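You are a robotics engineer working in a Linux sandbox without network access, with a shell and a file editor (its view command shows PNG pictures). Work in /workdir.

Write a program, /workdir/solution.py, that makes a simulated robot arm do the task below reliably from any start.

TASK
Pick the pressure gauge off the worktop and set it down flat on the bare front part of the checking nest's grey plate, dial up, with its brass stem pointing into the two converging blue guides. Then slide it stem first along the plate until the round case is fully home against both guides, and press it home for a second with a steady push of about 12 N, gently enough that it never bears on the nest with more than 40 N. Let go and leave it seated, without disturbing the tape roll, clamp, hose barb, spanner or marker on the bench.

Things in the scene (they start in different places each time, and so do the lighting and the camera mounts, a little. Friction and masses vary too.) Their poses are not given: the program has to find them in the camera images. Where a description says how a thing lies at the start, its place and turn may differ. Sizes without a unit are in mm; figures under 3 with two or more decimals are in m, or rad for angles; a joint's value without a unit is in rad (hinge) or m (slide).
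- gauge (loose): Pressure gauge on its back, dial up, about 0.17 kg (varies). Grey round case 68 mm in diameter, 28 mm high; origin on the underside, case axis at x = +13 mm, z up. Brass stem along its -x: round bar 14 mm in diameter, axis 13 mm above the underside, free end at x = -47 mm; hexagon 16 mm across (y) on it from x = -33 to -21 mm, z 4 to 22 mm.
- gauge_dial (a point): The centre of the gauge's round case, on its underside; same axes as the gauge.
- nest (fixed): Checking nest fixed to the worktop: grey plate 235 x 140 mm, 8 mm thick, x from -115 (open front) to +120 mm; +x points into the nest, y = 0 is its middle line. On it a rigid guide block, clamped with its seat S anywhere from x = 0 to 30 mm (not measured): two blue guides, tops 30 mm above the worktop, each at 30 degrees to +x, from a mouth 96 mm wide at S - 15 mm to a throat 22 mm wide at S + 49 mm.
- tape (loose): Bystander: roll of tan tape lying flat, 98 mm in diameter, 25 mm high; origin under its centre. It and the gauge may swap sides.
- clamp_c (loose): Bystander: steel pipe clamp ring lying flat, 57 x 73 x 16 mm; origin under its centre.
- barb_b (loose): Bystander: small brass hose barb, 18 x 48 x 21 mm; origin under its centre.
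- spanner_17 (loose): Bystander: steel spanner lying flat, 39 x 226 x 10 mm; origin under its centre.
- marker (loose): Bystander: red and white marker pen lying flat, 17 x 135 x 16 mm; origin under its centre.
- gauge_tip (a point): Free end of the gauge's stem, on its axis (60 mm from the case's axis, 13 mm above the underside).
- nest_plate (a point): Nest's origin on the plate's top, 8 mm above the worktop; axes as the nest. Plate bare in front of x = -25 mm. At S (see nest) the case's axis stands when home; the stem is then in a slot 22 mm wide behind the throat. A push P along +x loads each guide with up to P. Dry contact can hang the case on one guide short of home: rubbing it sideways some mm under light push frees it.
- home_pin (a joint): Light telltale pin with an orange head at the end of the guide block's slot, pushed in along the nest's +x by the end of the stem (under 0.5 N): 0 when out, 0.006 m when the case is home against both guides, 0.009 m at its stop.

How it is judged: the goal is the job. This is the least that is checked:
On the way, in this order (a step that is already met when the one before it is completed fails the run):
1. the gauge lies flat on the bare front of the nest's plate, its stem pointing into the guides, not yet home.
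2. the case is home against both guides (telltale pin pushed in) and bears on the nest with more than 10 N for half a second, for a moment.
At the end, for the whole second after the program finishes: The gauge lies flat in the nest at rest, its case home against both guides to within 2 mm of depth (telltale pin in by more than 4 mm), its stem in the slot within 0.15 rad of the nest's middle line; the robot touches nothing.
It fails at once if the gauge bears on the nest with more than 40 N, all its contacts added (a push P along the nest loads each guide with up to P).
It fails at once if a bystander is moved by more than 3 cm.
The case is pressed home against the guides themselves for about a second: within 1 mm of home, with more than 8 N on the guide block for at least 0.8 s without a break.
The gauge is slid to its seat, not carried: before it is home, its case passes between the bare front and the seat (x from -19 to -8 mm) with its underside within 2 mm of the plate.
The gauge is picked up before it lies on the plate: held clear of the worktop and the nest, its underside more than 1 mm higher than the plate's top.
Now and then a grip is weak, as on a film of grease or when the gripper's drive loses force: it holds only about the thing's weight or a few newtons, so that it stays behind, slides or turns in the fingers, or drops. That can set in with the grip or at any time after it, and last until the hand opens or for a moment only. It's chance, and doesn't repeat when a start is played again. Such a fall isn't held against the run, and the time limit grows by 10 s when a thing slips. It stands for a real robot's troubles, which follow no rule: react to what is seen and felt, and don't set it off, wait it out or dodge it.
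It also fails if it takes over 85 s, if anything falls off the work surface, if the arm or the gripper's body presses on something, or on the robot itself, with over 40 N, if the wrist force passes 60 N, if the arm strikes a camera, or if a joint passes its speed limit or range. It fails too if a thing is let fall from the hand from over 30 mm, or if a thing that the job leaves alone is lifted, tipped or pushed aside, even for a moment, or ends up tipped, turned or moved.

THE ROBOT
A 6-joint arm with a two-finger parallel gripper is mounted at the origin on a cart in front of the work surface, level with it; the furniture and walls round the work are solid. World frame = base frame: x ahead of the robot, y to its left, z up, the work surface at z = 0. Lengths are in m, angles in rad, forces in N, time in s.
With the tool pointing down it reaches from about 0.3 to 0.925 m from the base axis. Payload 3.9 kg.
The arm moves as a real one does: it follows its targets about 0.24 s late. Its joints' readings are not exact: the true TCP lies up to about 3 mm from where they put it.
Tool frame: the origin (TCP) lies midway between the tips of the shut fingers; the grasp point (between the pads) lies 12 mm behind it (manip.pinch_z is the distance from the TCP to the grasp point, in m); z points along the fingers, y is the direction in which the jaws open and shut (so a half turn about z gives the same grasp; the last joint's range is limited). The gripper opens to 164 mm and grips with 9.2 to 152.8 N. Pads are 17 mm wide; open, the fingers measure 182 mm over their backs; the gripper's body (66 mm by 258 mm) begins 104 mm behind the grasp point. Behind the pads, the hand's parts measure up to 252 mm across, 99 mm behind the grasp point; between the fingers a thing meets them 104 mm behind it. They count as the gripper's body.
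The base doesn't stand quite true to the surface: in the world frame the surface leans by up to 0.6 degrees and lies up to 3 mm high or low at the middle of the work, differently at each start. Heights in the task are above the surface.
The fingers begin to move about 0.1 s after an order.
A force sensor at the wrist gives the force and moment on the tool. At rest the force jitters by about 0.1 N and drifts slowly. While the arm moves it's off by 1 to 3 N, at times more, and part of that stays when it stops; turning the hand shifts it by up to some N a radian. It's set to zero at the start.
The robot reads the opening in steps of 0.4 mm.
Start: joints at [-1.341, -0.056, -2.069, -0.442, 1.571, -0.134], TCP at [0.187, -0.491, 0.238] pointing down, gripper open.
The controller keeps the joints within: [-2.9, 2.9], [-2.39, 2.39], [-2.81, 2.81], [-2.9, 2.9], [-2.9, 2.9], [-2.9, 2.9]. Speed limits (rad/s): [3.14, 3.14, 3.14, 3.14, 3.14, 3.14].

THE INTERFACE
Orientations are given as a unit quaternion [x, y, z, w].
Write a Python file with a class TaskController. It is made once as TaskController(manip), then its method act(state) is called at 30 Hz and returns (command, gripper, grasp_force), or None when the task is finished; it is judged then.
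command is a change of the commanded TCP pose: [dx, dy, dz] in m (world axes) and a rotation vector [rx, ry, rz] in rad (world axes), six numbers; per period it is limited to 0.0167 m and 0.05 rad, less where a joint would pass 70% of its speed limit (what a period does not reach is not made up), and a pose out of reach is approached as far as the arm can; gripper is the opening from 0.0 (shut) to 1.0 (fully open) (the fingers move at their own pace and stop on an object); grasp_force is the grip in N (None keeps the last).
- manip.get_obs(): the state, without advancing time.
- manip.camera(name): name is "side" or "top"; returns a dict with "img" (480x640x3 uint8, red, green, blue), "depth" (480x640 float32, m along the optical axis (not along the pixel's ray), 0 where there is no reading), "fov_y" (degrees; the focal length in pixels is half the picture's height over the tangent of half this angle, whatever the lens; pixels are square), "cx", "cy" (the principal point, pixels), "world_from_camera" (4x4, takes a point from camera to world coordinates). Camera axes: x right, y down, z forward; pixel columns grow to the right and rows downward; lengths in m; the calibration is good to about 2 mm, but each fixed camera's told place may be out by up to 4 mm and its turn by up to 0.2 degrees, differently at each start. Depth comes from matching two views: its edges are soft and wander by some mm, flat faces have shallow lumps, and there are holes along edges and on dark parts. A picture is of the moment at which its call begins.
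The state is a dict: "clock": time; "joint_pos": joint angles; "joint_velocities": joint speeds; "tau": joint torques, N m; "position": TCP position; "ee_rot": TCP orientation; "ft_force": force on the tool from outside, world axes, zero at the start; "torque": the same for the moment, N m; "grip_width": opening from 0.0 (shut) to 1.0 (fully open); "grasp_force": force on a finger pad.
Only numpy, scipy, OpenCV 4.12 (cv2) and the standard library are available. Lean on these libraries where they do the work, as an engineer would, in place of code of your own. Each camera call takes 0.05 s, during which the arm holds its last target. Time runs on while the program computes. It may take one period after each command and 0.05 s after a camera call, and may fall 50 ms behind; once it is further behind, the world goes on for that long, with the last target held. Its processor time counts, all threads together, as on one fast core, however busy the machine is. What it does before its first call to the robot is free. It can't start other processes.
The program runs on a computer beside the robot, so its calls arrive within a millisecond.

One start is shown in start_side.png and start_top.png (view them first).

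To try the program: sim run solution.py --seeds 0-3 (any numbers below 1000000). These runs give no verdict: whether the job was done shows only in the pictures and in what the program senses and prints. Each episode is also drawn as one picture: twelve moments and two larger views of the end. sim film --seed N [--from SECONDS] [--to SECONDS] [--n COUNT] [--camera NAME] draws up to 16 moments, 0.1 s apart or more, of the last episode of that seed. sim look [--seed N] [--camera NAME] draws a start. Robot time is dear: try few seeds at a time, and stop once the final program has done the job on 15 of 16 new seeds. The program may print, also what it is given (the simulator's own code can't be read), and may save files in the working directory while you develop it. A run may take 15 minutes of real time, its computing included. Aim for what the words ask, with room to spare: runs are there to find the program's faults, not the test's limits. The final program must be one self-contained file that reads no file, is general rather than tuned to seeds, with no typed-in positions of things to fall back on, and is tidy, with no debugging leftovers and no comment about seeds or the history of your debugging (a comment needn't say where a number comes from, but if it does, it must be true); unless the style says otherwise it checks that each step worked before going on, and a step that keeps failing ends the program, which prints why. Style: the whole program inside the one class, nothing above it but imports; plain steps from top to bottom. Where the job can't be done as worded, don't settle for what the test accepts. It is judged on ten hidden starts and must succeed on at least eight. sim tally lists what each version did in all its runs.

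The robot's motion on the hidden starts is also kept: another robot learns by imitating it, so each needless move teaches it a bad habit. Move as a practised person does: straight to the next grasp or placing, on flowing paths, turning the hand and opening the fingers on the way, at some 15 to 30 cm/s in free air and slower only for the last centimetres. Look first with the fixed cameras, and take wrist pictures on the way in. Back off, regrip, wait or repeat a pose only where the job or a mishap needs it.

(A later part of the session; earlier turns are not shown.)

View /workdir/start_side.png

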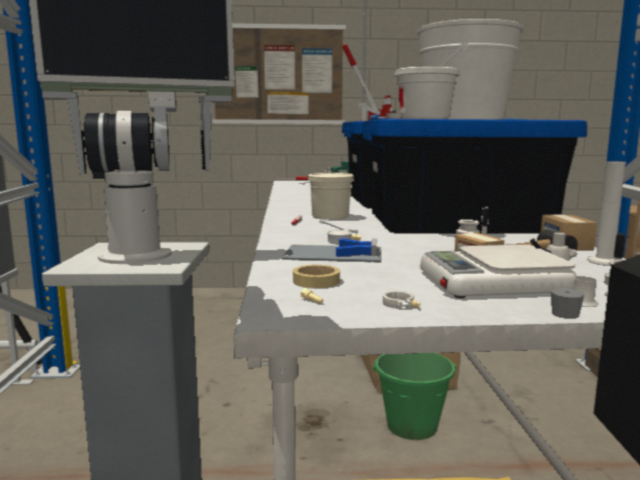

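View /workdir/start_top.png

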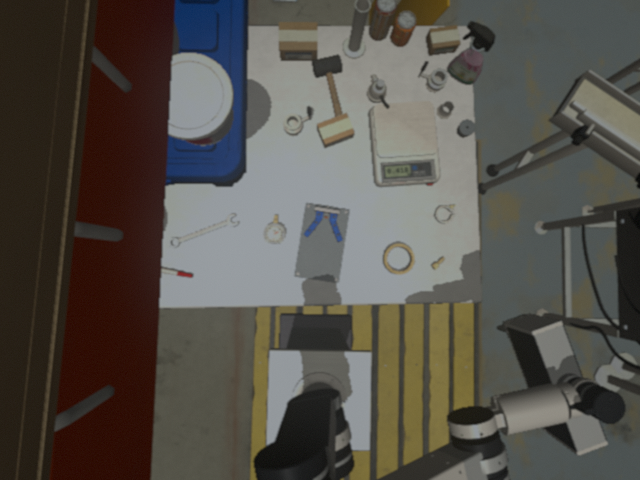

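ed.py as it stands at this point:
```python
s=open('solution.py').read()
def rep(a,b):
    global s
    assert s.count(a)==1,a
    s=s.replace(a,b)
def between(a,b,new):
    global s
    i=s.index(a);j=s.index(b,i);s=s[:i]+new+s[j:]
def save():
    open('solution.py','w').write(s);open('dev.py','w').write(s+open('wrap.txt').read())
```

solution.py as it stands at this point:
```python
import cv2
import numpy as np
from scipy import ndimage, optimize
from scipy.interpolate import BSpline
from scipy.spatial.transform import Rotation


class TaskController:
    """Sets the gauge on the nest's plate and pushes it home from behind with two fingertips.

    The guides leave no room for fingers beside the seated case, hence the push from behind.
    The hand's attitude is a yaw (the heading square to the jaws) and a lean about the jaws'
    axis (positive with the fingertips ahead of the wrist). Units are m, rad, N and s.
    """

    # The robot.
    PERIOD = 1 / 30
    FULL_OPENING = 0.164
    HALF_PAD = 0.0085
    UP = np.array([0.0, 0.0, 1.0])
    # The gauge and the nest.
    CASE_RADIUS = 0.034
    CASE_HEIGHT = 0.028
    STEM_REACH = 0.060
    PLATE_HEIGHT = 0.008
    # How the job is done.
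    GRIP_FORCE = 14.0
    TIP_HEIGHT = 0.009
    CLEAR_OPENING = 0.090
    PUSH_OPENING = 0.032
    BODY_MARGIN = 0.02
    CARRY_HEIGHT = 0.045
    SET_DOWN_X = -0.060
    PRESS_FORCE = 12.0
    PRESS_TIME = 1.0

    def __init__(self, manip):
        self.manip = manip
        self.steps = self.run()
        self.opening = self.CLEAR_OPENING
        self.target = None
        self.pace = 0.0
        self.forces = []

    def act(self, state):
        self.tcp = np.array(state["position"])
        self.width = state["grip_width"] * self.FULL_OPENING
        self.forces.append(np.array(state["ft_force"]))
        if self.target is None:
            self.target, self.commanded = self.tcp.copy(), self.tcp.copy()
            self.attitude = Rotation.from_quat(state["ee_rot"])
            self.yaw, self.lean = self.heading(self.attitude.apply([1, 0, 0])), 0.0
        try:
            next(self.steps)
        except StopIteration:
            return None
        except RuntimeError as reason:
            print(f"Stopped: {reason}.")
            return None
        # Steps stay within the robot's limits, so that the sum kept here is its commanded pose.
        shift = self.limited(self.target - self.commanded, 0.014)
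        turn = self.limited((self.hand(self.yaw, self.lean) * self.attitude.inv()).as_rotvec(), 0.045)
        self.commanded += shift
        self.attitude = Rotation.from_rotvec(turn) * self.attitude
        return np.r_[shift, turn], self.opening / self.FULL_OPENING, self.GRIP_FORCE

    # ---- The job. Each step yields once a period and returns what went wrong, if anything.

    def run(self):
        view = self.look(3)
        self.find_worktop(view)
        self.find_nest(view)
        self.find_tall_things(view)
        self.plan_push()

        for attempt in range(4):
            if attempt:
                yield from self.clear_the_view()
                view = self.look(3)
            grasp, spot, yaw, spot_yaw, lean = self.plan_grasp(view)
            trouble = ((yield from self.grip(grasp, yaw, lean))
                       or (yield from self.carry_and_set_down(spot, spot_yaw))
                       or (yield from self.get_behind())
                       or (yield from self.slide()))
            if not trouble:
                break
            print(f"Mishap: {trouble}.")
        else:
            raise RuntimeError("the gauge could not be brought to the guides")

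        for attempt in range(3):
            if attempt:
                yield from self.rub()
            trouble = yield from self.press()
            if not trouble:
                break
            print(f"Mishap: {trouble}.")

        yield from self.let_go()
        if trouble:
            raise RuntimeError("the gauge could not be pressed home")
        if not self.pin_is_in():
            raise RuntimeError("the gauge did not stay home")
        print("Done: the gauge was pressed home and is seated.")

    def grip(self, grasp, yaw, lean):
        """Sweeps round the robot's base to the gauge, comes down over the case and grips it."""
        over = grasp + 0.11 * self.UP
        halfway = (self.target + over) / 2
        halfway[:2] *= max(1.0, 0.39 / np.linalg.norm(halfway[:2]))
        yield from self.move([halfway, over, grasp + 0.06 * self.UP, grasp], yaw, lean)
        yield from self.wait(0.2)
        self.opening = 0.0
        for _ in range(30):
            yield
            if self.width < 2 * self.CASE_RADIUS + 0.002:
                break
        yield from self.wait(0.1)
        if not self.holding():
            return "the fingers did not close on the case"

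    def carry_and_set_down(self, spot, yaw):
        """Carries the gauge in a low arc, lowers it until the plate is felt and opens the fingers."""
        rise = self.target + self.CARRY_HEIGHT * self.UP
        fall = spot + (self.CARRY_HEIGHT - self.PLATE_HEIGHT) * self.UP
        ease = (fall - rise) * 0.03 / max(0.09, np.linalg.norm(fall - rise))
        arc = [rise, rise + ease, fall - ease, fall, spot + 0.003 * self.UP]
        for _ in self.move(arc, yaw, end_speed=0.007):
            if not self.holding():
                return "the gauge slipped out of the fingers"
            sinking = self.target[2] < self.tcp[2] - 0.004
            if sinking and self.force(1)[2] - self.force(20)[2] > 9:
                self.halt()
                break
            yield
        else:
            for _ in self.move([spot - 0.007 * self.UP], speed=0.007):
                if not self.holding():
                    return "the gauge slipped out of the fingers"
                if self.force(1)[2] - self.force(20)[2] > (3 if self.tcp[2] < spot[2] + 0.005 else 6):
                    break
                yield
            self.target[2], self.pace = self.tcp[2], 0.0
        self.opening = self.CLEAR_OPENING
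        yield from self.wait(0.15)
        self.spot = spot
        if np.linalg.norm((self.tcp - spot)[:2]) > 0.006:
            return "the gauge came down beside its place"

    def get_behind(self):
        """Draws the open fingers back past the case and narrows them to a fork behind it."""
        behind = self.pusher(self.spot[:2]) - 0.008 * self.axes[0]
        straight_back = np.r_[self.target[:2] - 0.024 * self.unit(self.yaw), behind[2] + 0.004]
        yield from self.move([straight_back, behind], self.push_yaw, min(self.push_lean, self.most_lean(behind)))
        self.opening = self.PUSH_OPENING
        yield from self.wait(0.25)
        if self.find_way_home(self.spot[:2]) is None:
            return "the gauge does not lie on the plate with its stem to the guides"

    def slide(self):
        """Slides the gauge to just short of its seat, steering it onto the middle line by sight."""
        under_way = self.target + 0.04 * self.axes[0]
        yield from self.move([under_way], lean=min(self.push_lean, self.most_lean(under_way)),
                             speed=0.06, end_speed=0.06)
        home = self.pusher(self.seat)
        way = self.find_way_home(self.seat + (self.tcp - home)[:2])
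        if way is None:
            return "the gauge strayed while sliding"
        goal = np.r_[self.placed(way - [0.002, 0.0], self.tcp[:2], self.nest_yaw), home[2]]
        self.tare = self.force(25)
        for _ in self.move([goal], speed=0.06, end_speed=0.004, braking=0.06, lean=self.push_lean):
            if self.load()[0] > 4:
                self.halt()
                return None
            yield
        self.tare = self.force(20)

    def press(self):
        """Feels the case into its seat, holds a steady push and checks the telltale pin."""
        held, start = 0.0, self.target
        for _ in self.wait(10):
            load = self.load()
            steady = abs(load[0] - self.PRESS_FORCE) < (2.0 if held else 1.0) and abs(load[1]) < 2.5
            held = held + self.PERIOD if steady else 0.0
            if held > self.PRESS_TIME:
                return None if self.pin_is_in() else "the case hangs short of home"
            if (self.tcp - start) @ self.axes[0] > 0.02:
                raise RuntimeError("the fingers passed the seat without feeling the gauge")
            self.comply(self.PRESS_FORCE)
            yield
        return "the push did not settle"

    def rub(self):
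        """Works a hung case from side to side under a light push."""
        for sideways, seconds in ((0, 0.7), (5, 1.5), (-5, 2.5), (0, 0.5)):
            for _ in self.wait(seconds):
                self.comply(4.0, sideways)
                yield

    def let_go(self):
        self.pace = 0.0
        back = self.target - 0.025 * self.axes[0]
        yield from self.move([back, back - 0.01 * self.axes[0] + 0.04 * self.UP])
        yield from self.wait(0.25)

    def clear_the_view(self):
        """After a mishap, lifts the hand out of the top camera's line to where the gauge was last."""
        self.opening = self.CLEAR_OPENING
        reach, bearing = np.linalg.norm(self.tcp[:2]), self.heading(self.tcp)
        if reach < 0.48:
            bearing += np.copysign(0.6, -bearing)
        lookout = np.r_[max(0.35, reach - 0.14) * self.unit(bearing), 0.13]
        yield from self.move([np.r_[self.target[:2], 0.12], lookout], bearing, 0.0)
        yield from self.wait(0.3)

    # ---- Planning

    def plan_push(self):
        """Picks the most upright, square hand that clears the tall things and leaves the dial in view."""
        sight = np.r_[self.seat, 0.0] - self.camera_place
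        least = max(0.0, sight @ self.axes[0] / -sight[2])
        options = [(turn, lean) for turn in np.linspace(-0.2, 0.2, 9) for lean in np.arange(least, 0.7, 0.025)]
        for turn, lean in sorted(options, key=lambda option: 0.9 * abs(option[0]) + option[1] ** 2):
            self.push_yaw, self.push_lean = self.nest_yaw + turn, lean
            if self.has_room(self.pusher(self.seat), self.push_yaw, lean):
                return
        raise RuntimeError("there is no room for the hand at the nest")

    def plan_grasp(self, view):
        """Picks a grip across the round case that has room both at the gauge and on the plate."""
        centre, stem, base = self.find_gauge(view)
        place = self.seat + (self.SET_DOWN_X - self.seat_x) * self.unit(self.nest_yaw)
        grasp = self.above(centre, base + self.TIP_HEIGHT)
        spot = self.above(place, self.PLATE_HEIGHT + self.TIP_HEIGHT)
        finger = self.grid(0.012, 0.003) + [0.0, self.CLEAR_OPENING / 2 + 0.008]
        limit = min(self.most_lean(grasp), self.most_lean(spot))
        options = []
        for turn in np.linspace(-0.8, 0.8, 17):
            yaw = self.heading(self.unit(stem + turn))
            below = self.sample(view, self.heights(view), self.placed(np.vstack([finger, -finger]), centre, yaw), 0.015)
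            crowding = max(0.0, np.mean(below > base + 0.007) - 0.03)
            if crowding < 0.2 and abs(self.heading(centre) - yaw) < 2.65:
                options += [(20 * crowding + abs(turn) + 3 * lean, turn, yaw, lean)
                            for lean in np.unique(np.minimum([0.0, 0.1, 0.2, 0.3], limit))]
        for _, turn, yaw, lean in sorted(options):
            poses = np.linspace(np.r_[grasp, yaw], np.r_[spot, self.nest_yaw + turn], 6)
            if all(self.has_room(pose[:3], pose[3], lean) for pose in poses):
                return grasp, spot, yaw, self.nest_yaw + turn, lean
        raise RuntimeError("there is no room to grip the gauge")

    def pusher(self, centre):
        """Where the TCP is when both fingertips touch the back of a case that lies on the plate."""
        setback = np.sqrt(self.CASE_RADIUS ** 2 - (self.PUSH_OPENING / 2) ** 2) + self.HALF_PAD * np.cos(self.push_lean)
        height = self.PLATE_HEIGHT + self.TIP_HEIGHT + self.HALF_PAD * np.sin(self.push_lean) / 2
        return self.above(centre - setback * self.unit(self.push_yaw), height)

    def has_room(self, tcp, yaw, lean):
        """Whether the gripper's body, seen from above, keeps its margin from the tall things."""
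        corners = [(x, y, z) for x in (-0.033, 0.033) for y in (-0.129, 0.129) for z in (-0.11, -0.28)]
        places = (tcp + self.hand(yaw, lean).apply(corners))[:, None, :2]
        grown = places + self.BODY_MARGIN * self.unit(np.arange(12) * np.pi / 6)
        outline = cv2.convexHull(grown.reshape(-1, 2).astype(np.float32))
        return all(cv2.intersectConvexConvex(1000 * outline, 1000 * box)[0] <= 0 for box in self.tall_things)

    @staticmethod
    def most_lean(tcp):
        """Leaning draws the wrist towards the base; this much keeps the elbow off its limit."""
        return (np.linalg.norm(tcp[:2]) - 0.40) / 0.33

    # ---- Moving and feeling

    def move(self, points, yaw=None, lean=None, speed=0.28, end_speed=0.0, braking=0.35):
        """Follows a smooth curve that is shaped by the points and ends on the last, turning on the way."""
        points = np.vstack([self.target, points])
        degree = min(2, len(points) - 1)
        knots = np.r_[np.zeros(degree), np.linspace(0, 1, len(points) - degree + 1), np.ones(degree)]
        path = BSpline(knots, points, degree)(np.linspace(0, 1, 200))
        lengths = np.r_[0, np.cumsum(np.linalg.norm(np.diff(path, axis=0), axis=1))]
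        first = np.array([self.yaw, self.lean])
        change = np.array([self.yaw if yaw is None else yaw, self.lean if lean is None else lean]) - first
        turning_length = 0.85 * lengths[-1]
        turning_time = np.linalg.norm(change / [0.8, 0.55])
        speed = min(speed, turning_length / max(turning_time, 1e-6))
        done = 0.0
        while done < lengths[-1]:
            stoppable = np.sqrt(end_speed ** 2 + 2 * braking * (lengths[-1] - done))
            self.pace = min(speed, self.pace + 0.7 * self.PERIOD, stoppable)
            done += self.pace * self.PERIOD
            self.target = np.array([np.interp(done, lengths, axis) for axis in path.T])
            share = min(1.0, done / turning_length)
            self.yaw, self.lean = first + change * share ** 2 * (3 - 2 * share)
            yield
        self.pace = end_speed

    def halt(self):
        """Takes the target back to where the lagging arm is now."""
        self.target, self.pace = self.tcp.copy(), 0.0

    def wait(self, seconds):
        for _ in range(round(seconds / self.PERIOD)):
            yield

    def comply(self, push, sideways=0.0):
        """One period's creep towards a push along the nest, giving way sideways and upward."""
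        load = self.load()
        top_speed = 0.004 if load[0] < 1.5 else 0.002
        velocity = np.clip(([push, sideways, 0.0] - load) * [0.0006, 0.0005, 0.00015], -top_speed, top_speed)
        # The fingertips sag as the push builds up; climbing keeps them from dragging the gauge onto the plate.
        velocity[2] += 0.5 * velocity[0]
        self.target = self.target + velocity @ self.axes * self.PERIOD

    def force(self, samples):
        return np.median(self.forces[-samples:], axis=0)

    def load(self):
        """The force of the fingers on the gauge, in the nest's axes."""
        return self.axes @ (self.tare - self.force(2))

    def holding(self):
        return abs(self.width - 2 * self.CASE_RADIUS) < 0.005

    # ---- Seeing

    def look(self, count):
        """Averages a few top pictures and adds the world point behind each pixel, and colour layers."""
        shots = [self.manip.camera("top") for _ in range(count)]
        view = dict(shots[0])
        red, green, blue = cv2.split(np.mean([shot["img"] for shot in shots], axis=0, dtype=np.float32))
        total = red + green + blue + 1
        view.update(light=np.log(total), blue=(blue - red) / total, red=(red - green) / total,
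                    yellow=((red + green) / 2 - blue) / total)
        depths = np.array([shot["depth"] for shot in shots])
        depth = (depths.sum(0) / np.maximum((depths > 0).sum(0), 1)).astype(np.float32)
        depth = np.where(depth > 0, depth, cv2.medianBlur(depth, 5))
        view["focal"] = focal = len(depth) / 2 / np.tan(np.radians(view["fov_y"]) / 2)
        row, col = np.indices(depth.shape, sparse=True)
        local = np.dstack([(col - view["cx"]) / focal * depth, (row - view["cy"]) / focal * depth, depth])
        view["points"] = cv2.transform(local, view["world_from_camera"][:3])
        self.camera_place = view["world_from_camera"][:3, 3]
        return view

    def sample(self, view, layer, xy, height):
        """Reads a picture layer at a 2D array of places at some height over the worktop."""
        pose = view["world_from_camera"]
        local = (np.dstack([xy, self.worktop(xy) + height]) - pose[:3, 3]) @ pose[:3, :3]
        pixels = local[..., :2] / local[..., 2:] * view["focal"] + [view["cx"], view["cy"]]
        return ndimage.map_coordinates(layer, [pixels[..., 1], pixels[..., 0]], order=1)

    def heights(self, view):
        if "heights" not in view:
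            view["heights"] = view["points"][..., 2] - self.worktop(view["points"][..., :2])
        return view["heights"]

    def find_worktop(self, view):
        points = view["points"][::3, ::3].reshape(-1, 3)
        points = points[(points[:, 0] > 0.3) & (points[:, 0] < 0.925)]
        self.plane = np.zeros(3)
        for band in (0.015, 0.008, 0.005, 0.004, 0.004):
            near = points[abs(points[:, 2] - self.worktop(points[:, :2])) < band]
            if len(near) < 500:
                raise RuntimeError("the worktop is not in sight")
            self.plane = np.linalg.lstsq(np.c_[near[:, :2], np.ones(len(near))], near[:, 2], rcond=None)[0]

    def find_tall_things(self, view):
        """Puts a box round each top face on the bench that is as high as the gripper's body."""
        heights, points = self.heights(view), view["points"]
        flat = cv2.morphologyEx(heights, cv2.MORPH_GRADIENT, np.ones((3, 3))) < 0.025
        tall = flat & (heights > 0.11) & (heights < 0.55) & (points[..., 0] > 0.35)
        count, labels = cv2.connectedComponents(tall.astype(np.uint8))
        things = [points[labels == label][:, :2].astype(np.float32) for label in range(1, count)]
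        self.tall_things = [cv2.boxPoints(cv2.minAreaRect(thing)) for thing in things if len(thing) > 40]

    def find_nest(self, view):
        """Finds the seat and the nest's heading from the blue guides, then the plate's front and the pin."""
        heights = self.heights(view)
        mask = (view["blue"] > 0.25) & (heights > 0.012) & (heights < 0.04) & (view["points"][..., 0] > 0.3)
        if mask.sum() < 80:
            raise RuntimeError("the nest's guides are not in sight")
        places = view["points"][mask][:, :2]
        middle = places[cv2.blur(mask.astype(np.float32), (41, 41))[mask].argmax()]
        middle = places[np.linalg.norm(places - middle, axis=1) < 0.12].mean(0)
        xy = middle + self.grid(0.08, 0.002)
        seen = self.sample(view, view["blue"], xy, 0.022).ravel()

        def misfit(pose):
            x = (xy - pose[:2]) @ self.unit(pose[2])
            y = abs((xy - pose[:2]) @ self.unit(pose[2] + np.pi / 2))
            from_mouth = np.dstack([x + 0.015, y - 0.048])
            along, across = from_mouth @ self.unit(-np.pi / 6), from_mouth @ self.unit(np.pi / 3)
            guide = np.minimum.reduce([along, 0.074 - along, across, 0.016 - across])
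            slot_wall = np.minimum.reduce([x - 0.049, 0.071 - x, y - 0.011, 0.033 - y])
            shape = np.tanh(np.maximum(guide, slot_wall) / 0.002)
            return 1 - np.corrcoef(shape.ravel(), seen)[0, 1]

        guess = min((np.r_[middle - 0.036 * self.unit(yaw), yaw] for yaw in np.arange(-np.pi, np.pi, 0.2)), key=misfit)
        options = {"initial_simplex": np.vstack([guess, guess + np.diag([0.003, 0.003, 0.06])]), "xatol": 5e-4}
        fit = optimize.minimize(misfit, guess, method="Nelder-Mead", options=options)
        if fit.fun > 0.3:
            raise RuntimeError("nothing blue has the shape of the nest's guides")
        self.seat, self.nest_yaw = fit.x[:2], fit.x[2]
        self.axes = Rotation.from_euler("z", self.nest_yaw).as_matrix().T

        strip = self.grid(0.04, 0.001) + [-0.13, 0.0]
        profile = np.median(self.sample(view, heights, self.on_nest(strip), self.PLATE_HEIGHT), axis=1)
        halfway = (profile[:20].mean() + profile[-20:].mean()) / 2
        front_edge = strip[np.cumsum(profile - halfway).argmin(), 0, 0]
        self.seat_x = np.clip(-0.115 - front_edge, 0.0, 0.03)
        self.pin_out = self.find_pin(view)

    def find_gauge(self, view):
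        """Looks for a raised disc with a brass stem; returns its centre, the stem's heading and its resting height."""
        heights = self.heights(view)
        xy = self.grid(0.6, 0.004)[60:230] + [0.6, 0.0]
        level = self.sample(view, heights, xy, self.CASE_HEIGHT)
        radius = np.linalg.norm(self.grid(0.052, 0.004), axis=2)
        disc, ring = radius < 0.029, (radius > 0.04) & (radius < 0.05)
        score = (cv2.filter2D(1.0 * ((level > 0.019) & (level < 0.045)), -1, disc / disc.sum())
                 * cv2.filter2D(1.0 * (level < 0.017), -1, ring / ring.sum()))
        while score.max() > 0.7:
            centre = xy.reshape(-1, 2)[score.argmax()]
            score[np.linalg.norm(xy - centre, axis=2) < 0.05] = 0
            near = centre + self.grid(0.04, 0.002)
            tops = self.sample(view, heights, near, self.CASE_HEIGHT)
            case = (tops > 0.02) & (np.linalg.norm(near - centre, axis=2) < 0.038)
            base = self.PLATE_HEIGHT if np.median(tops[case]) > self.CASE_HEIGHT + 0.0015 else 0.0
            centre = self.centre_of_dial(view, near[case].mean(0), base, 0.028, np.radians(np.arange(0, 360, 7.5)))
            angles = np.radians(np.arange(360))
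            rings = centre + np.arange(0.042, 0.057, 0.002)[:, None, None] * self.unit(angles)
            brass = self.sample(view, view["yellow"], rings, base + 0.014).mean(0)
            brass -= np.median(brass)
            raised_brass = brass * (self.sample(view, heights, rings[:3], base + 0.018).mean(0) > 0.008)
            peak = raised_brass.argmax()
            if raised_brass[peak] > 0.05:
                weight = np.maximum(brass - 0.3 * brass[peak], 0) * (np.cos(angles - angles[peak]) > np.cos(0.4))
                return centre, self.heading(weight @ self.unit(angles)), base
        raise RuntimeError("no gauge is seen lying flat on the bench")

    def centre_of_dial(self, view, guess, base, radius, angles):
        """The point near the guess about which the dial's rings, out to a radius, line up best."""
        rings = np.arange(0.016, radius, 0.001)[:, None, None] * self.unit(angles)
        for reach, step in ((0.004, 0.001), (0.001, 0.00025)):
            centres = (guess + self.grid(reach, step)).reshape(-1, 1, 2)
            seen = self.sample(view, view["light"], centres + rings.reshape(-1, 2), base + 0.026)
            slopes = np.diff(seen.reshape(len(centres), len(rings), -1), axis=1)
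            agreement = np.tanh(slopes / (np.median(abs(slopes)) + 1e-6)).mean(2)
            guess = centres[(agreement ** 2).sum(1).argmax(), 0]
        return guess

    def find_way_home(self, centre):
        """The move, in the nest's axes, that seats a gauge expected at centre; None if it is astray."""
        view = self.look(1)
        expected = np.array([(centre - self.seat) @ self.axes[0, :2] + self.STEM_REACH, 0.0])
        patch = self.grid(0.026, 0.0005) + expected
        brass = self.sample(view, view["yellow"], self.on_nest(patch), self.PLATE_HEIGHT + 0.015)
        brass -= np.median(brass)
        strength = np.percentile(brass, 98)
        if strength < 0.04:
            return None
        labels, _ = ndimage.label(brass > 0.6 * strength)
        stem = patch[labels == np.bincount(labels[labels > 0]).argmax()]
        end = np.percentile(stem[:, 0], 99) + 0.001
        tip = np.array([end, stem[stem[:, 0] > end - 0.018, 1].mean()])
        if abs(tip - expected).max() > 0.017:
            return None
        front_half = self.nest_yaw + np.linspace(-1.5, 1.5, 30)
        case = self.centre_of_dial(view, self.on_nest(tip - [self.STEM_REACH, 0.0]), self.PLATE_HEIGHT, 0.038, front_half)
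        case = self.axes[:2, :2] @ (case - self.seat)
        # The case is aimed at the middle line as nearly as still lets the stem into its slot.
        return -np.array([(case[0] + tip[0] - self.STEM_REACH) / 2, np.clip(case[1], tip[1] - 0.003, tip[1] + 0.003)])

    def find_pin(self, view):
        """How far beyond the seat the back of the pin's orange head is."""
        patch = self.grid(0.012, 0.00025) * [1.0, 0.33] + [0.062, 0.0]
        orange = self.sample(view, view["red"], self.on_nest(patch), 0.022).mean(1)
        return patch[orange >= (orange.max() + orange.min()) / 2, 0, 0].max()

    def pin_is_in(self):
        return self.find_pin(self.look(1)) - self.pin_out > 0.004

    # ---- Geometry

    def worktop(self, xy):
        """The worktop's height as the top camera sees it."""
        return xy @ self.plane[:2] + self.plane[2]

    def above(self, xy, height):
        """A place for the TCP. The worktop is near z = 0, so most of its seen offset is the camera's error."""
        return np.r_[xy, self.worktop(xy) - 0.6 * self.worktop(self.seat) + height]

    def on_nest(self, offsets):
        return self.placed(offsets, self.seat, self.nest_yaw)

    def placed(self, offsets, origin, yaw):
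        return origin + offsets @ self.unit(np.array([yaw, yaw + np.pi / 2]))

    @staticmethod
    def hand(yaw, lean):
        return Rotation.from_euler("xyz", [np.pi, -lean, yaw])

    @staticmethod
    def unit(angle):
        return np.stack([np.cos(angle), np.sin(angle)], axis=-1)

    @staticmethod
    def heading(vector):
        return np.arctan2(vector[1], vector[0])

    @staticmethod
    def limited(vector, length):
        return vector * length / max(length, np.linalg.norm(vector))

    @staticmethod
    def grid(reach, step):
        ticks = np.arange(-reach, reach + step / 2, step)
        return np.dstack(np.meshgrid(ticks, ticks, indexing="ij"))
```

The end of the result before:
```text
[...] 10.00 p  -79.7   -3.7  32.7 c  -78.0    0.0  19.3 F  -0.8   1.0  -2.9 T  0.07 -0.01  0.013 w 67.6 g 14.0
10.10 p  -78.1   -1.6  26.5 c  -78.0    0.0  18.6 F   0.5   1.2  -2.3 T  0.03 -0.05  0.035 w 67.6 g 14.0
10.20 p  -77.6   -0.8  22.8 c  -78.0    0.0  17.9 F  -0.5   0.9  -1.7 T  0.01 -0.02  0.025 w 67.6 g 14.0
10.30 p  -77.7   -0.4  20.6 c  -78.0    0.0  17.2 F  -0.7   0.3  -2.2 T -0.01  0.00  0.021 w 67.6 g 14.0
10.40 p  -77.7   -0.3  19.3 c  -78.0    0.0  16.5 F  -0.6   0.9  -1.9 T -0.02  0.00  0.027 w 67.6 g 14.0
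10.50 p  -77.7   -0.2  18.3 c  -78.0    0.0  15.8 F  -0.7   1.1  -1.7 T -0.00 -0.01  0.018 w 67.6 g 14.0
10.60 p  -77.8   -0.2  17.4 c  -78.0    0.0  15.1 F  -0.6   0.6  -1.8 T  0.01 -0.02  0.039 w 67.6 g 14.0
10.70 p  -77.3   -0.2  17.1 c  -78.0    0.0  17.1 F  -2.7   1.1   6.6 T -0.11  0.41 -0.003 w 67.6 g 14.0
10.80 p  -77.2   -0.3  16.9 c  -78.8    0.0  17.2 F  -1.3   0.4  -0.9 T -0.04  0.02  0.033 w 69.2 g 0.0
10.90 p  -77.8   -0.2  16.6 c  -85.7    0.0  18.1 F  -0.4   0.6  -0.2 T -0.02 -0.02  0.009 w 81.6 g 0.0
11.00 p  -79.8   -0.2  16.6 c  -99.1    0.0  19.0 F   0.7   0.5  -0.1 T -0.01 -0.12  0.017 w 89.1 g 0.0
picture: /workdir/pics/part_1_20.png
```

```bash
cd /workdir; python3 - <<'E'
from ed import *
rep("np.copysign(0.6, -bearing)","np.copysign(0.7, -bearing)")
rep("spot - 0.007 * self.UP","spot - 0.01 * self.UP")
between("            crowding = max","        raise RuntimeError(\"there is no room to grip",'''            for higher in (0.0, 0.005):
                crowding = max(0.0, np.mean(below > base + higher + 0.007) - 0.03)
                if crowding < 0.2 and abs(self.heading(centre) - yaw) < 2.65:
                    options += [(20 * crowding + abs(turn) + 3 * lean + 100 * higher, turn, yaw, lean, higher)
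                                for lean in np.unique(np.minimum([0.0, 0.1, 0.2, 0.3], limit))]
        for _, turn, yaw, lean, higher in sorted(options):
            poses = np.linspace(np.r_[grasp, yaw], np.r_[spot, self.nest_yaw + turn], 6)
            if all(self.has_room(pose[:3], pose[3], lean) for pose in poses):
                return grasp + higher * self.UP, spot + higher * self.UP, yaw, self.nest_yaw + turn, lean
''')
save()
E
cat dev.py - > inj.py <<'E'
B2=TaskController
class TaskController(B2):
    CARRY_HEIGHT=0.026
    dropped=False
    def holding(s):
        d=np.linalg.norm(s.tcp[:2]-(s.seat+(s.SET_DOWN_X-s.seat_x)*s.unit(s.nest_yaw)))
        D={0:.105,1:.09,2:.125}[int(s.seat[0]*50)%3]
        if not s.dropped and d<D:
            s.dropped=True;s.opening=.09;s.CARRY_HEIGHT=.045;print('drop',D)
        return B2.holding(s)
    def find_gauge(s,v):
        r=B2.find_gauge(s,v);print('gauge',s.axes[:2,:2]@(r[0]-s.seat)*1e3,round(r[1]-s.nest_yaw,2),r[2]);return r
E
cat dev.py - > inj2.py <<'E'
B2=TaskController
class TaskController(B2):
    n=0
    def find_way_home(s,c):
        return B2.find_way_home(s,c)+[0,0.005]
    def pin_is_in(s):
        s.n+=1
        return B2.pin_is_in(s) and s.n>1
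E
sim run inj.py --seeds 10-13 | grep -v -e drawn -e printed;sim run inj2.py --seeds 14 | grep -v -e drawn -e printed
```

```text
seed 10: ran (20.03 s)
  peaks (forces smoothed over 0.04 s; joint_speed as a share of its limit): {'wrist_N': 12.89, 'joint_speed': 0.29}
    gauge [-149.8  283.6] 0.03 0.0
    drop 0.125
    Mishap: the gauge slipped out of the fingers.
    gauge [-95.1  67.6] -0.04 0.008
    Done: the gauge was pressed home and is seated.
    log 0530_0412 grip@0.0 carry_@4.3 clear_@5.6 grip@7.6 carry_@10.3 get_be@12.0 c-t [ 0.9 -0.9] off [0.9 1.7] slide@12.8 c-t [ 1.3 -0.3] off [-1.3  1.7] press@14.7 PIN 6.3 let_go@17.7 PIN 5.8
      load max [12.5  1.8  1.4] min [-0.3 -0.3 -0.2] hold [12.2  0.7 -0. ] err [ 3.3 -2.9  1.8] q3 -2.71 lean 0.08
seed 11: ran (20.67 s)
  peaks (forces smoothed over 0.04 s; joint_speed as a share of its limit): {'wrist_N': 12.83, 'joint_speed': 0.42}
    gauge [-203.3  275.7] 0.83 0.0
    drop 0.125
    Mishap: the gauge slipped out of the fingers.
    gauge [-99.  57.] -0.01 0.008
    Done: the gauge was pressed home and is seated.
    log 0582_0482 grip@0.0 carry_@4.6 clear_@6.0 grip@7.3 carry_@9.5 get_be@11.2 c-t [0.9 0.4] off [ 2.  -1.3] slide@12.1 c-t [3.8 5.8] off [-6.   2.2] press@13.9 PIN 8.3 let_go@18.4 PIN 6.5
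      load max [12.1  0.1  0.9] min [-0.1 -4.6 -1.8] hold [11.9 -0.   0.2] err [9.6 0.8 2.8] q3 -2.63 lean 0.13
seed 12: ran (27.7 s)
  peaks (forces smoothed over 0.04 s; joint_speed as a share of its limit): {'wrist_N': 13.14, 'joint_speed': 0.52}
    gauge [-230.4 -215.2] 0.93 0.0
    Mishap: the gauge slipped out of the fingers.
    gauge [-242.2 -221. ] 0.79 0.0
    drop 0.09
    Mishap: the gauge slipped out of the fingers.
    gauge [-104.7  -26.5] 0.2 0.008
    Mishap: the gauge slipped out of the fingers.
    gauge [-106.3  -20.2] 0.18 0.008
    Done: the gauge was pressed home and is seated.
    log 0639_0483 grip@0.0 carry_@4.0 clear_@4.5 grip@6.2 carry_@8.8 clear_@10.2 grip@11.7 carry_@13.8 clear_@14.3 grip@15.7 carry_@17.8 get_be@19.5 c-t [ 2.  -0.2] off [1.5 2.6] slide@20.3 c-t [ 2.3 -0.2] off [-1.9  1.9] press@22.2 PIN 7.5 let_go@25.4 PIN 6.5
      load max [12.5  2.2  1.1] min [-0.2 -0.4 -0.1] hold [12.2  0.1  0.1] err [ 4.1 -2.8  1.4] q3 -2.66 lean 0.17
seed 13: ran (22.38 s)
  peaks (forces smoothed over 0.04 s; joint_speed as a share of its limit): {'wrist_N': 12.57, 'joint_speed': 0.29}
    gauge [ -3.3 207.4] 0.35 0.0
    drop 0.105
    Mishap: the gauge slipped out of the fingers.
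    gauge [-49.1  45.3] 0.59 0.008
    Mishap: the gauge slipped out of the fingers.
    gauge [-50.9  46.1] 0.57 0.008
    Done: the gauge was pressed home and is seated.
    log 0554_0441 grip@0.0 carry_@4.3 clear_@5.4 grip@6.8 carry_@8.9 clear_@9.3 grip@10.6 carry_@12.7 get_be@14.5 c-t [ 1.1 -0.6] off [0.5 1.1] slide@15.3 c-t [0.2 0. ] off [-0.4  0.6] press@17.1 PIN 6.5 let_go@20.1 PIN 6.3
      load max [12.4  1.7  0.8] min [-0.  -0.3 -0.4] hold [12.1  1.1 -0.2] err [ 2.  -1.2  1.5] q3 -2.66 lean 0.09
4 run
seed 14: ran (22.67 s)
  peaks (forces smoothed over 0.04 s; joint_speed as a share of its limit): {'wrist_N': 12.97, 'joint_speed': 0.41}
    Mishap: the case hangs short of home.
    Done: the gauge was pressed home and is seated.
    log 0571_0558 grip@0.0 carry_@3.6 get_be@5.8 c-t [-1.4  0.7] off [-1.2  5. ] slide@6.7 c-t [0.4 1. ] off [-2.8  5.1] press@8.7 PIN 7.0 rub@12.8 press@18.0 PIN 7.0 let_go@20.4 PIN 6.0
      load max [12.8  5.4  1.6] min [ 0.1 -4.6 -2.8] hold [11.9 -0.3 -0.7] err [ 4.4 -6.5  1.6] q3 -2.69 lean 0.13
1 run
```

```bash
cd /workdir; python3 - <<'E'
from solution import *
import pickle,glob
class M:
    def camera(s,n): return s.c
T=[]
for f in ['data/r0582_0482.pkl']+sorted(glob.glob('data/r*.pkl'))[:15]:
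    d=pickle.load(open(f,'rb'))
    if isinstance(d['snaps'],dict) or '0571_0558' in f: continue
    m=M();p=TaskController(m);p.plane=d['plane'];p.seat=d['seat'];p.nest_yaw=d['yaw'];m.c=c=d['snaps'][-3];v=p.look(1)
    g=p.on_nest((p.grid(.06,.0005)+[-.02,0])[::-1,::-1])
    im=np.dstack([p.sample(v,c['img'][...,j].astype(float),g,.023) for j in(2,1,0)])*1.6
    y=p.sample(v,v['yellow'],g,.023);y=(y-np.median(y))*1200+70;h=p.sample(v,p.heights(v),g,.023)*6000
    T.append(np.clip(np.vstack([im,np.dstack([y]*3),np.dstack([h]*3)]),0,255).astype(np.uint8))
cv2.imwrite('a.png',np.vstack([np.hstack(T[:7]),np.hstack(T[7:14])]))
E
```

View /workdir/a.png

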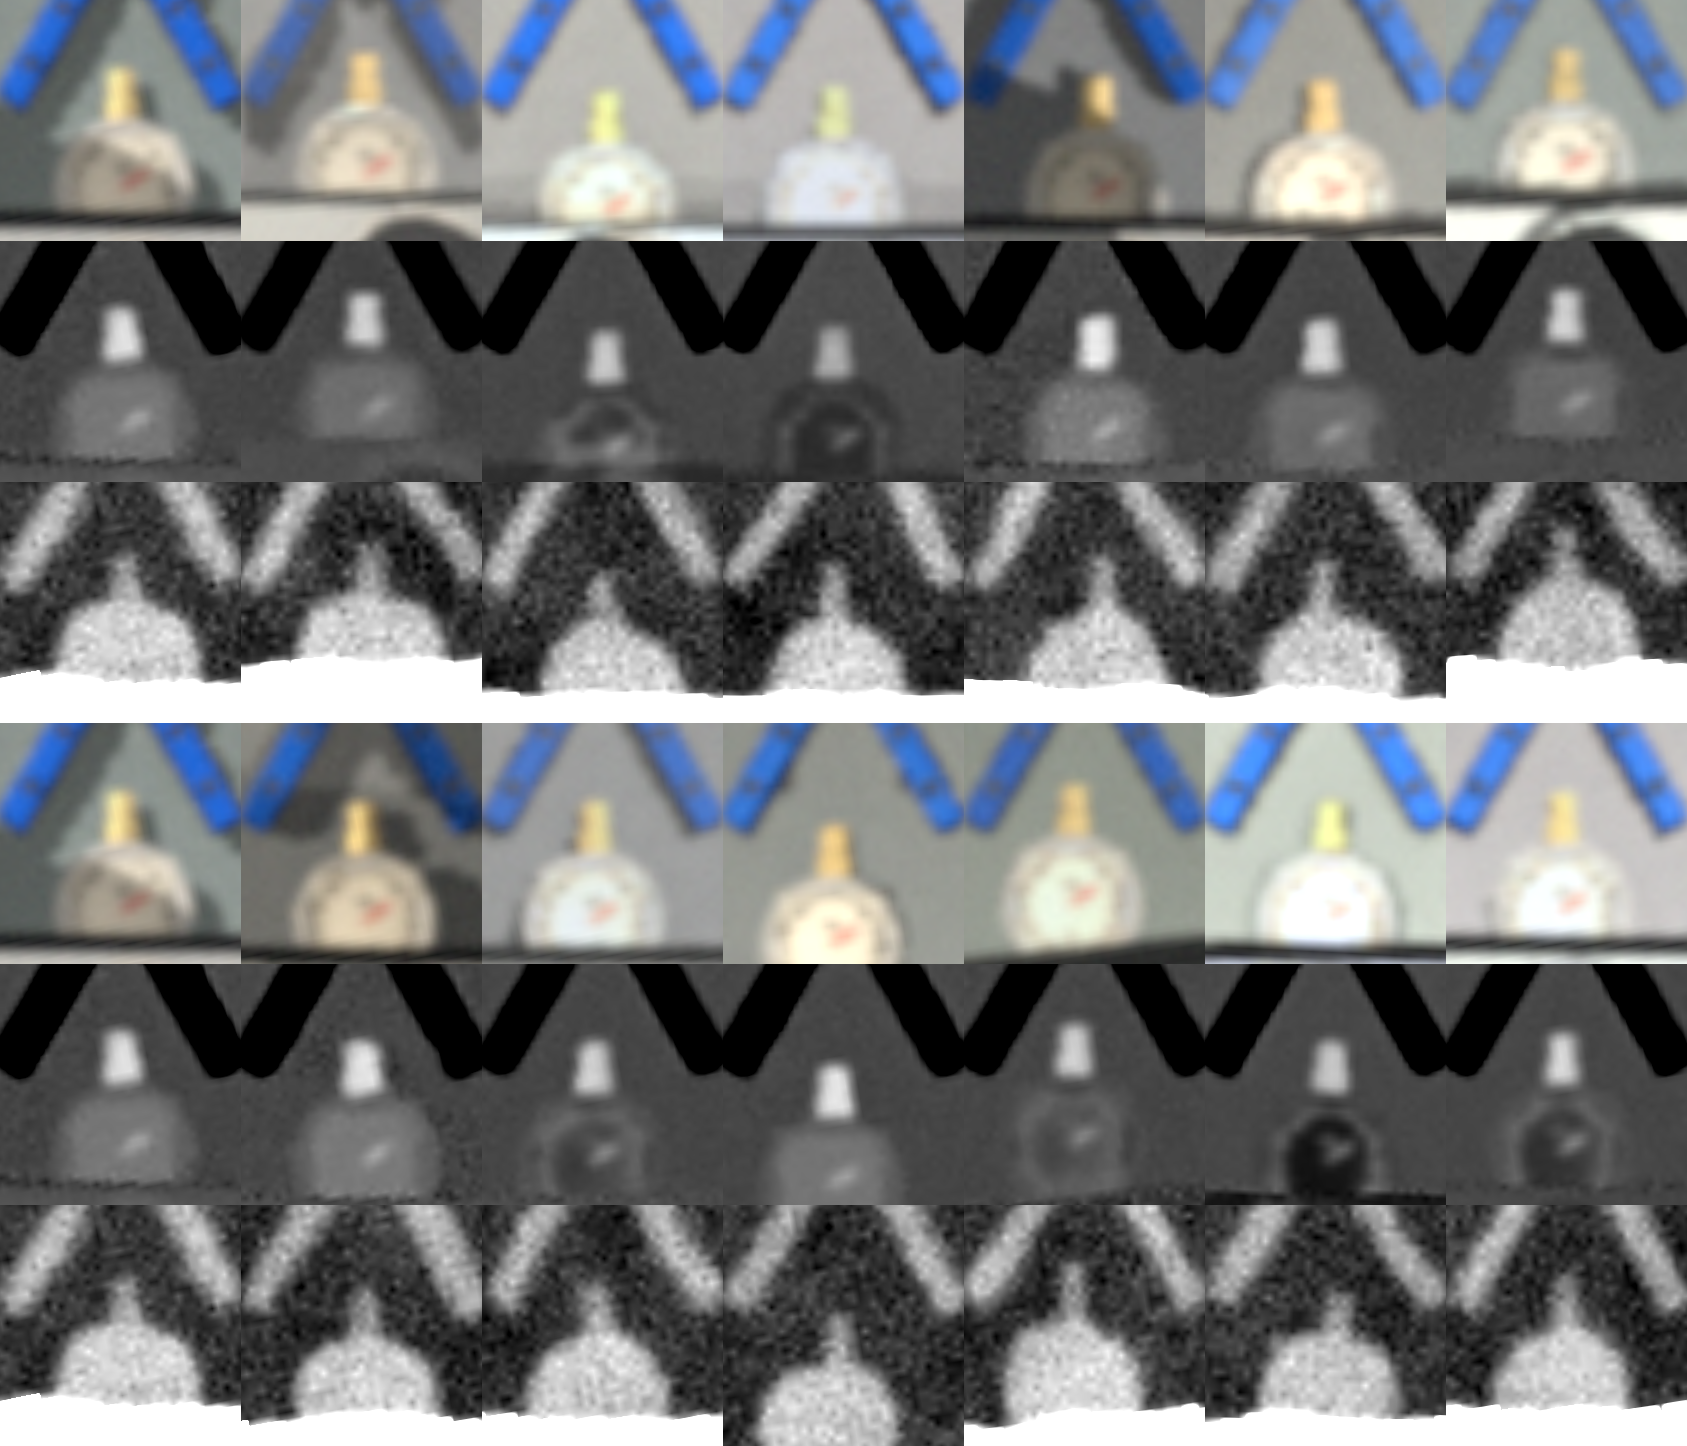

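```bash
cd /workdir; python3 - <<'E'
from ed import *
rep("for attempt in range(4):","for attempt in range(7):")
between("        front_half =","    def find_pin",'''        by_stem = tip - [self.STEM_REACH, 0.0]
        front_half = self.nest_yaw + np.linspace(-1.5, 1.5, 30)
        dial = self.centre_of_dial(view, self.on_nest(by_stem), self.PLATE_HEIGHT, 0.038, front_half)
        by_dial = self.axes[:2, :2] @ (dial - self.seat)
        # A shadow across the dial can mislead the ring fit; the stem's colour is the safer cue.
        if abs(by_dial[1] - by_stem[1]) > 0.0035:
            return -by_stem
        return -np.array([(by_dial[0] + by_stem[0]) / 2, by_dial[1]])

''')
rep("    def let_go(self):\n",'    def let_go(self):\n        """Draws the fingers back off the case and up."""\n')
rep("    def find_worktop(self, view):\n",'    def find_worktop(self, view):\n        """Fits a plane to the points near z = 0 within the arm\'s reach."""\n')
save()
E
awk 'length>120' solution.py; sed -n 1,275p solution.py; sim run solution.py --seeds 100-107 | grep -v printed
```

```text
import cv2
import numpy as np
from scipy import ndimage, optimize
from scipy.interpolate import BSpline
from scipy.spatial.transform import Rotation


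class TaskController:
    """Sets the gauge on the nest's plate and pushes it home from behind with two fingertips.

    The guides leave no room for fingers beside the seated case, hence the push from behind.
    The hand's attitude is a yaw (the heading square to the jaws) and a lean about the jaws'
    axis (positive with the fingertips ahead of the wrist). Units are m, rad, N and s.
    """

    # The robot.
    PERIOD = 1 / 30
    FULL_OPENING = 0.164
    HALF_PAD = 0.0085
    UP = np.array([0.0, 0.0, 1.0])
    # The gauge and the nest.
    CASE_RADIUS = 0.034
    CASE_HEIGHT = 0.028
    STEM_REACH = 0.060
    PLATE_HEIGHT = 0.008
    # How the job is done.
    GRIP_FORCE = 14.0
    TIP_HEIGHT = 0.009
    CLEAR_OPENING = 0.090
    PUSH_OPENING = 0.032
    BODY_MARGIN = 0.02
    CARRY_HEIGHT = 0.045
    SET_DOWN_X = -0.060
    PRESS_FORCE = 12.0
    PRESS_TIME = 1.0

    def __init__(self, manip):
        self.manip = manip
        self.steps = self.run()
        self.opening = self.CLEAR_OPENING
        self.target = None
        self.pace = 0.0
        self.forces = []

    def act(self, state):
        self.tcp = np.array(state["position"])
        self.width = state["grip_width"] * self.FULL_OPENING
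        self.forces.append(np.array(state["ft_force"]))
        if self.target is None:
            self.target, self.commanded = self.tcp.copy(), self.tcp.copy()
            self.attitude = Rotation.from_quat(state["ee_rot"])
            self.yaw, self.lean = self.heading(self.attitude.apply([1, 0, 0])), 0.0
        try:
            next(self.steps)
        except StopIteration:
            return None
        except RuntimeError as reason:
            print(f"Stopped: {reason}.")
            return None
        # Steps stay within the robot's limits, so that the sum kept here is its commanded pose.
        shift = self.limited(self.target - self.commanded, 0.014)
        turn = self.limited((self.hand(self.yaw, self.lean) * self.attitude.inv()).as_rotvec(), 0.045)
        self.commanded += shift
        self.attitude = Rotation.from_rotvec(turn) * self.attitude
        return np.r_[shift, turn], self.opening / self.FULL_OPENING, self.GRIP_FORCE

    # ---- The job. Each step yields once a period and returns what went wrong, if anything.

    def run(self):
        view = self.look(3)
        self.find_worktop(view)
        self.find_nest(view)
        self.find_tall_things(view)
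        self.plan_push()

        for attempt in range(7):
            if attempt:
                yield from self.clear_the_view()
                view = self.look(3)
            grasp, spot, yaw, spot_yaw, lean = self.plan_grasp(view)
            trouble = ((yield from self.grip(grasp, yaw, lean))
                       or (yield from self.carry_and_set_down(spot, spot_yaw))
                       or (yield from self.get_behind())
                       or (yield from self.slide()))
            if not trouble:
                break
            print(f"Mishap: {trouble}.")
        else:
            raise RuntimeError("the gauge could not be brought to the guides")

        for attempt in range(3):
            if attempt:
                yield from self.rub()
            trouble = yield from self.press()
            if not trouble:
                break
            print(f"Mishap: {trouble}.")

        yield from self.let_go()
        if trouble:
            raise RuntimeError("the gauge could not be pressed home")
        if not self.pin_is_in():
            raise RuntimeError("the gauge did not stay home")
        print("Done: the gauge was pressed home and is seated.")

    def grip(self, grasp, yaw, lean):
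        """Sweeps round the robot's base to the gauge, comes down over the case and grips it."""
        over = grasp + 0.11 * self.UP
        halfway = (self.target + over) / 2
        halfway[:2] *= max(1.0, 0.39 / np.linalg.norm(halfway[:2]))
        yield from self.move([halfway, over, grasp + 0.06 * self.UP, grasp], yaw, lean)
        yield from self.wait(0.2)
        self.opening = 0.0
        for _ in range(30):
            yield
            if self.width < 2 * self.CASE_RADIUS + 0.002:
                break
        yield from self.wait(0.1)
        if not self.holding():
            return "the fingers did not close on the case"

    def carry_and_set_down(self, spot, yaw):
        """Carries the gauge in a low arc, lowers it until the plate is felt and opens the fingers."""
        rise = self.target + self.CARRY_HEIGHT * self.UP
        fall = spot + (self.CARRY_HEIGHT - self.PLATE_HEIGHT) * self.UP
        ease = (fall - rise) * 0.03 / max(0.09, np.linalg.norm(fall - rise))
        arc = [rise, rise + ease, fall - ease, fall, spot + 0.003 * self.UP]
        for _ in self.move(arc, yaw, end_speed=0.007):
            if not self.holding():
                return "the gauge slipped out of the fingers"
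            sinking = self.target[2] < self.tcp[2] - 0.004
            if sinking and self.force(1)[2] - self.force(20)[2] > 9:
                self.halt()
                break
            yield
        else:
            for _ in self.move([spot - 0.01 * self.UP], speed=0.007):
                if not self.holding():
                    return "the gauge slipped out of the fingers"
                if self.force(1)[2] - self.force(20)[2] > (3 if self.tcp[2] < spot[2] + 0.005 else 6):
                    break
                yield
            self.target[2], self.pace = self.tcp[2], 0.0
        self.opening = self.CLEAR_OPENING
        yield from self.wait(0.15)
        self.spot = spot
        if np.linalg.norm((self.tcp - spot)[:2]) > 0.006:
            return "the gauge came down beside its place"

    def get_behind(self):
        """Draws the open fingers back past the case and narrows them to a fork behind it."""
        behind = self.pusher(self.spot[:2]) - 0.008 * self.axes[0]
        straight_back = np.r_[self.target[:2] - 0.024 * self.unit(self.yaw), behind[2] + 0.004]
        yield from self.move([straight_back, behind], self.push_yaw, min(self.push_lean, self.most_lean(behind)))
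        self.opening = self.PUSH_OPENING
        yield from self.wait(0.25)
        if self.find_way_home(self.spot[:2]) is None:
            return "the gauge does not lie on the plate with its stem to the guides"

    def slide(self):
        """Slides the gauge to just short of its seat, steering it onto the middle line by sight."""
        under_way = self.target + 0.04 * self.axes[0]
        yield from self.move([under_way], lean=min(self.push_lean, self.most_lean(under_way)),
                             speed=0.06, end_speed=0.06)
        home = self.pusher(self.seat)
        way = self.find_way_home(self.seat + (self.tcp - home)[:2])
        if way is None:
            return "the gauge strayed while sliding"
        goal = np.r_[self.placed(way - [0.002, 0.0], self.tcp[:2], self.nest_yaw), home[2]]
        self.tare = self.force(25)
        for _ in self.move([goal], speed=0.06, end_speed=0.004, braking=0.06, lean=self.push_lean):
            if self.load()[0] > 4:
                self.halt()
                return None
            yield
        self.tare = self.force(20)

    def press(self):
        """Feels the case into its seat, holds a steady push and checks the telltale pin."""
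        held, start = 0.0, self.target
        for _ in self.wait(10):
            load = self.load()
            steady = abs(load[0] - self.PRESS_FORCE) < (2.0 if held else 1.0) and abs(load[1]) < 2.5
            held = held + self.PERIOD if steady else 0.0
            if held > self.PRESS_TIME:
                return None if self.pin_is_in() else "the case hangs short of home"
            if (self.tcp - start) @ self.axes[0] > 0.02:
                raise RuntimeError("the fingers passed the seat without feeling the gauge")
            self.comply(self.PRESS_FORCE)
            yield
        return "the push did not settle"

    def rub(self):
        """Works a hung case from side to side under a light push."""
        for sideways, seconds in ((0, 0.7), (5, 1.5), (-5, 2.5), (0, 0.5)):
            for _ in self.wait(seconds):
                self.comply(4.0, sideways)
                yield

    def let_go(self):
        """Draws the fingers back off the case and up."""
        self.pace = 0.0
        back = self.target - 0.025 * self.axes[0]
        yield from self.move([back, back - 0.01 * self.axes[0] + 0.04 * self.UP])
        yield from self.wait(0.25)

    def clear_the_view(self):
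        """After a mishap, lifts the hand out of the top camera's line to where the gauge was last."""
        self.opening = self.CLEAR_OPENING
        reach, bearing = np.linalg.norm(self.tcp[:2]), self.heading(self.tcp)
        if reach < 0.48:
            bearing += np.copysign(0.7, -bearing)
        lookout = np.r_[max(0.35, reach - 0.14) * self.unit(bearing), 0.13]
        yield from self.move([np.r_[self.target[:2], 0.12], lookout], bearing, 0.0)
        yield from self.wait(0.3)

    # ---- Planning

    def plan_push(self):
        """Picks the most upright, square hand that clears the tall things and leaves the dial in view."""
        sight = np.r_[self.seat, 0.0] - self.camera_place
        least = max(0.0, sight @ self.axes[0] / -sight[2])
        options = [(turn, lean) for turn in np.linspace(-0.2, 0.2, 9) for lean in np.arange(least, 0.7, 0.025)]
        for turn, lean in sorted(options, key=lambda option: 0.9 * abs(option[0]) + option[1] ** 2):
            self.push_yaw, self.push_lean = self.nest_yaw + turn, lean
            if self.has_room(self.pusher(self.seat), self.push_yaw, lean):
                return
        raise RuntimeError("there is no room for the hand at the nest")

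    def plan_grasp(self, view):
        """Picks a grip across the round case that has room both at the gauge and on the plate."""
        centre, stem, base = self.find_gauge(view)
        place = self.seat + (self.SET_DOWN_X - self.seat_x) * self.unit(self.nest_yaw)
        grasp = self.above(centre, base + self.TIP_HEIGHT)
        spot = self.above(place, self.PLATE_HEIGHT + self.TIP_HEIGHT)
        finger = self.grid(0.012, 0.003) + [0.0, self.CLEAR_OPENING / 2 + 0.008]
        limit = min(self.most_lean(grasp), self.most_lean(spot))
        options = []
        for turn in np.linspace(-0.8, 0.8, 17):
            yaw = self.heading(self.unit(stem + turn))
            below = self.sample(view, self.heights(view), self.placed(np.vstack([finger, -finger]), centre, yaw), 0.015)
            for higher in (0.0, 0.005):
                crowding = max(0.0, np.mean(below > base + higher + 0.007) - 0.03)
                if crowding < 0.2 and abs(self.heading(centre) - yaw) < 2.65:
                    options += [(20 * crowding + abs(turn) + 3 * lean + 100 * higher, turn, yaw, lean, higher)
                                for lean in np.unique(np.minimum([0.0, 0.1, 0.2, 0.3], limit))]
        for _, turn, yaw, lean, higher in sorted(options):
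            poses = np.linspace(np.r_[grasp, yaw], np.r_[spot, self.nest_yaw + turn], 6)
            if all(self.has_room(pose[:3], pose[3], lean) for pose in poses):
                return grasp + higher * self.UP, spot + higher * self.UP, yaw, self.nest_yaw + turn, lean
        raise RuntimeError("there is no room to grip the gauge")

    def pusher(self, centre):
        """Where the TCP is when both fingertips touch the back of a case that lies on the plate."""
        setback = np.sqrt(self.CASE_RADIUS ** 2 - (self.PUSH_OPENING / 2) ** 2) + self.HALF_PAD * np.cos(self.push_lean)
        height = self.PLATE_HEIGHT + self.TIP_HEIGHT + self.HALF_PAD * np.sin(self.push_lean) / 2
        return self.above(centre - setback * self.unit(self.push_yaw), height)

    def has_room(self, tcp, yaw, lean):
        """Whether the gripper's body, seen from above, keeps its margin from the tall things."""
        corners = [(x, y, z) for x in (-0.033, 0.033) for y in (-0.129, 0.129) for z in (-0.11, -0.28)]
        places = (tcp + self.hand(yaw, lean).apply(corners))[:, None, :2]
        grown = places + self.BODY_MARGIN * self.unit(np.arange(12) * np.pi / 6)
        outline = cv2.convexHull(grown.reshape(-1, 2).astype(np.float32))
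        return all(cv2.intersectConvexConvex(1000 * outline, 1000 * box)[0] <= 0 for box in self.tall_things)

    @staticmethod
    def most_lean(tcp):
        """Leaning draws the wrist towards the base; this much keeps the elbow off its limit."""
        return (np.linalg.norm(tcp[:2]) - 0.40) / 0.33

    # ---- Moving and feeling

    def move(self, points, yaw=None, lean=None, speed=0.28, end_speed=0.0, braking=0.35):
        """Follows a smooth curve that is shaped by the points and ends on the last, turning on the way."""
seed 100: ran (14.05 s)
  peaks (forces smoothed over 0.04 s; joint_speed as a share of its limit): {'wrist_N': 12.1, 'joint_speed': 0.34}
    Done: the gauge was pressed home and is seated.
seed 101: ran (15.37 s, 0.05 s of it while the program computed)
  peaks (forces smoothed over 0.04 s; joint_speed as a share of its limit): {'wrist_N': 12.26, 'joint_speed': 0.49}
    Done: the gauge was pressed home and is seated.
seed 102: ran (15.5 s, 0.05 s of it while the program computed)
  peaks (forces smoothed over 0.04 s; joint_speed as a share of its limit): {'wrist_N': 12.69, 'joint_speed': 0.45}
    Done: the gauge was pressed home and is seated.
seed 103: ran (15.17 s, 0.05 s of it while the program computed)
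  peaks (forces smoothed over 0.04 s; joint_speed as a share of its limit): {'wrist_N': 12.38, 'joint_speed': 0.44}
    Done: the gauge was pressed home and is seated.
seed 104: ran (14.95 s)
  peaks (forces smoothed over 0.04 s; joint_speed as a share of its limit): {'wrist_N': 12.44, 'joint_speed': 0.3}
    Done: the gauge was pressed home and is seated.
seed 105: ran (15.12 s)
  peaks (forces smoothed over 0.04 s; joint_speed as a share of its limit): {'wrist_N': 12.31, 'joint_speed': 0.38}
    Done: the gauge was pressed home and is seated.
seed 106: ran (13.87 s, 0.06 s of it while the program computed)
  peaks (forces smoothed over 0.04 s; joint_speed as a share of its limit): {'wrist_N': 12.86, 'joint_speed': 0.38}
    Done: the gauge was pressed home and is seated.
seed 107: ran (15.47 s, 0.05 s of it while the program computed)
  peaks (forces smoothed over 0.04 s; joint_speed as a share of its limit): {'wrist_N': 12.54, 'joint_speed': 0.46}
    Done: the gauge was pressed home and is seated.
seed 100 drawn, picture: /workdir/pics/film_56_100.png
seed 101 drawn, picture: /workdir/pics/film_56_101.png
seed 102 drawn, picture: /workdir/pics/film_56_102.png
seed 103 drawn, picture: /workdir/pics/film_56_103.png
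seed 104 drawn, picture: /workdir/pics/film_56_104.png
seed 105 drawn, picture: /workdir/pics/film_56_105.png
seed 106 drawn, picture: /workdir/pics/film_56_106.png
seed 107 drawn, picture: /workdir/pics/film_56_107.png
8 run
```

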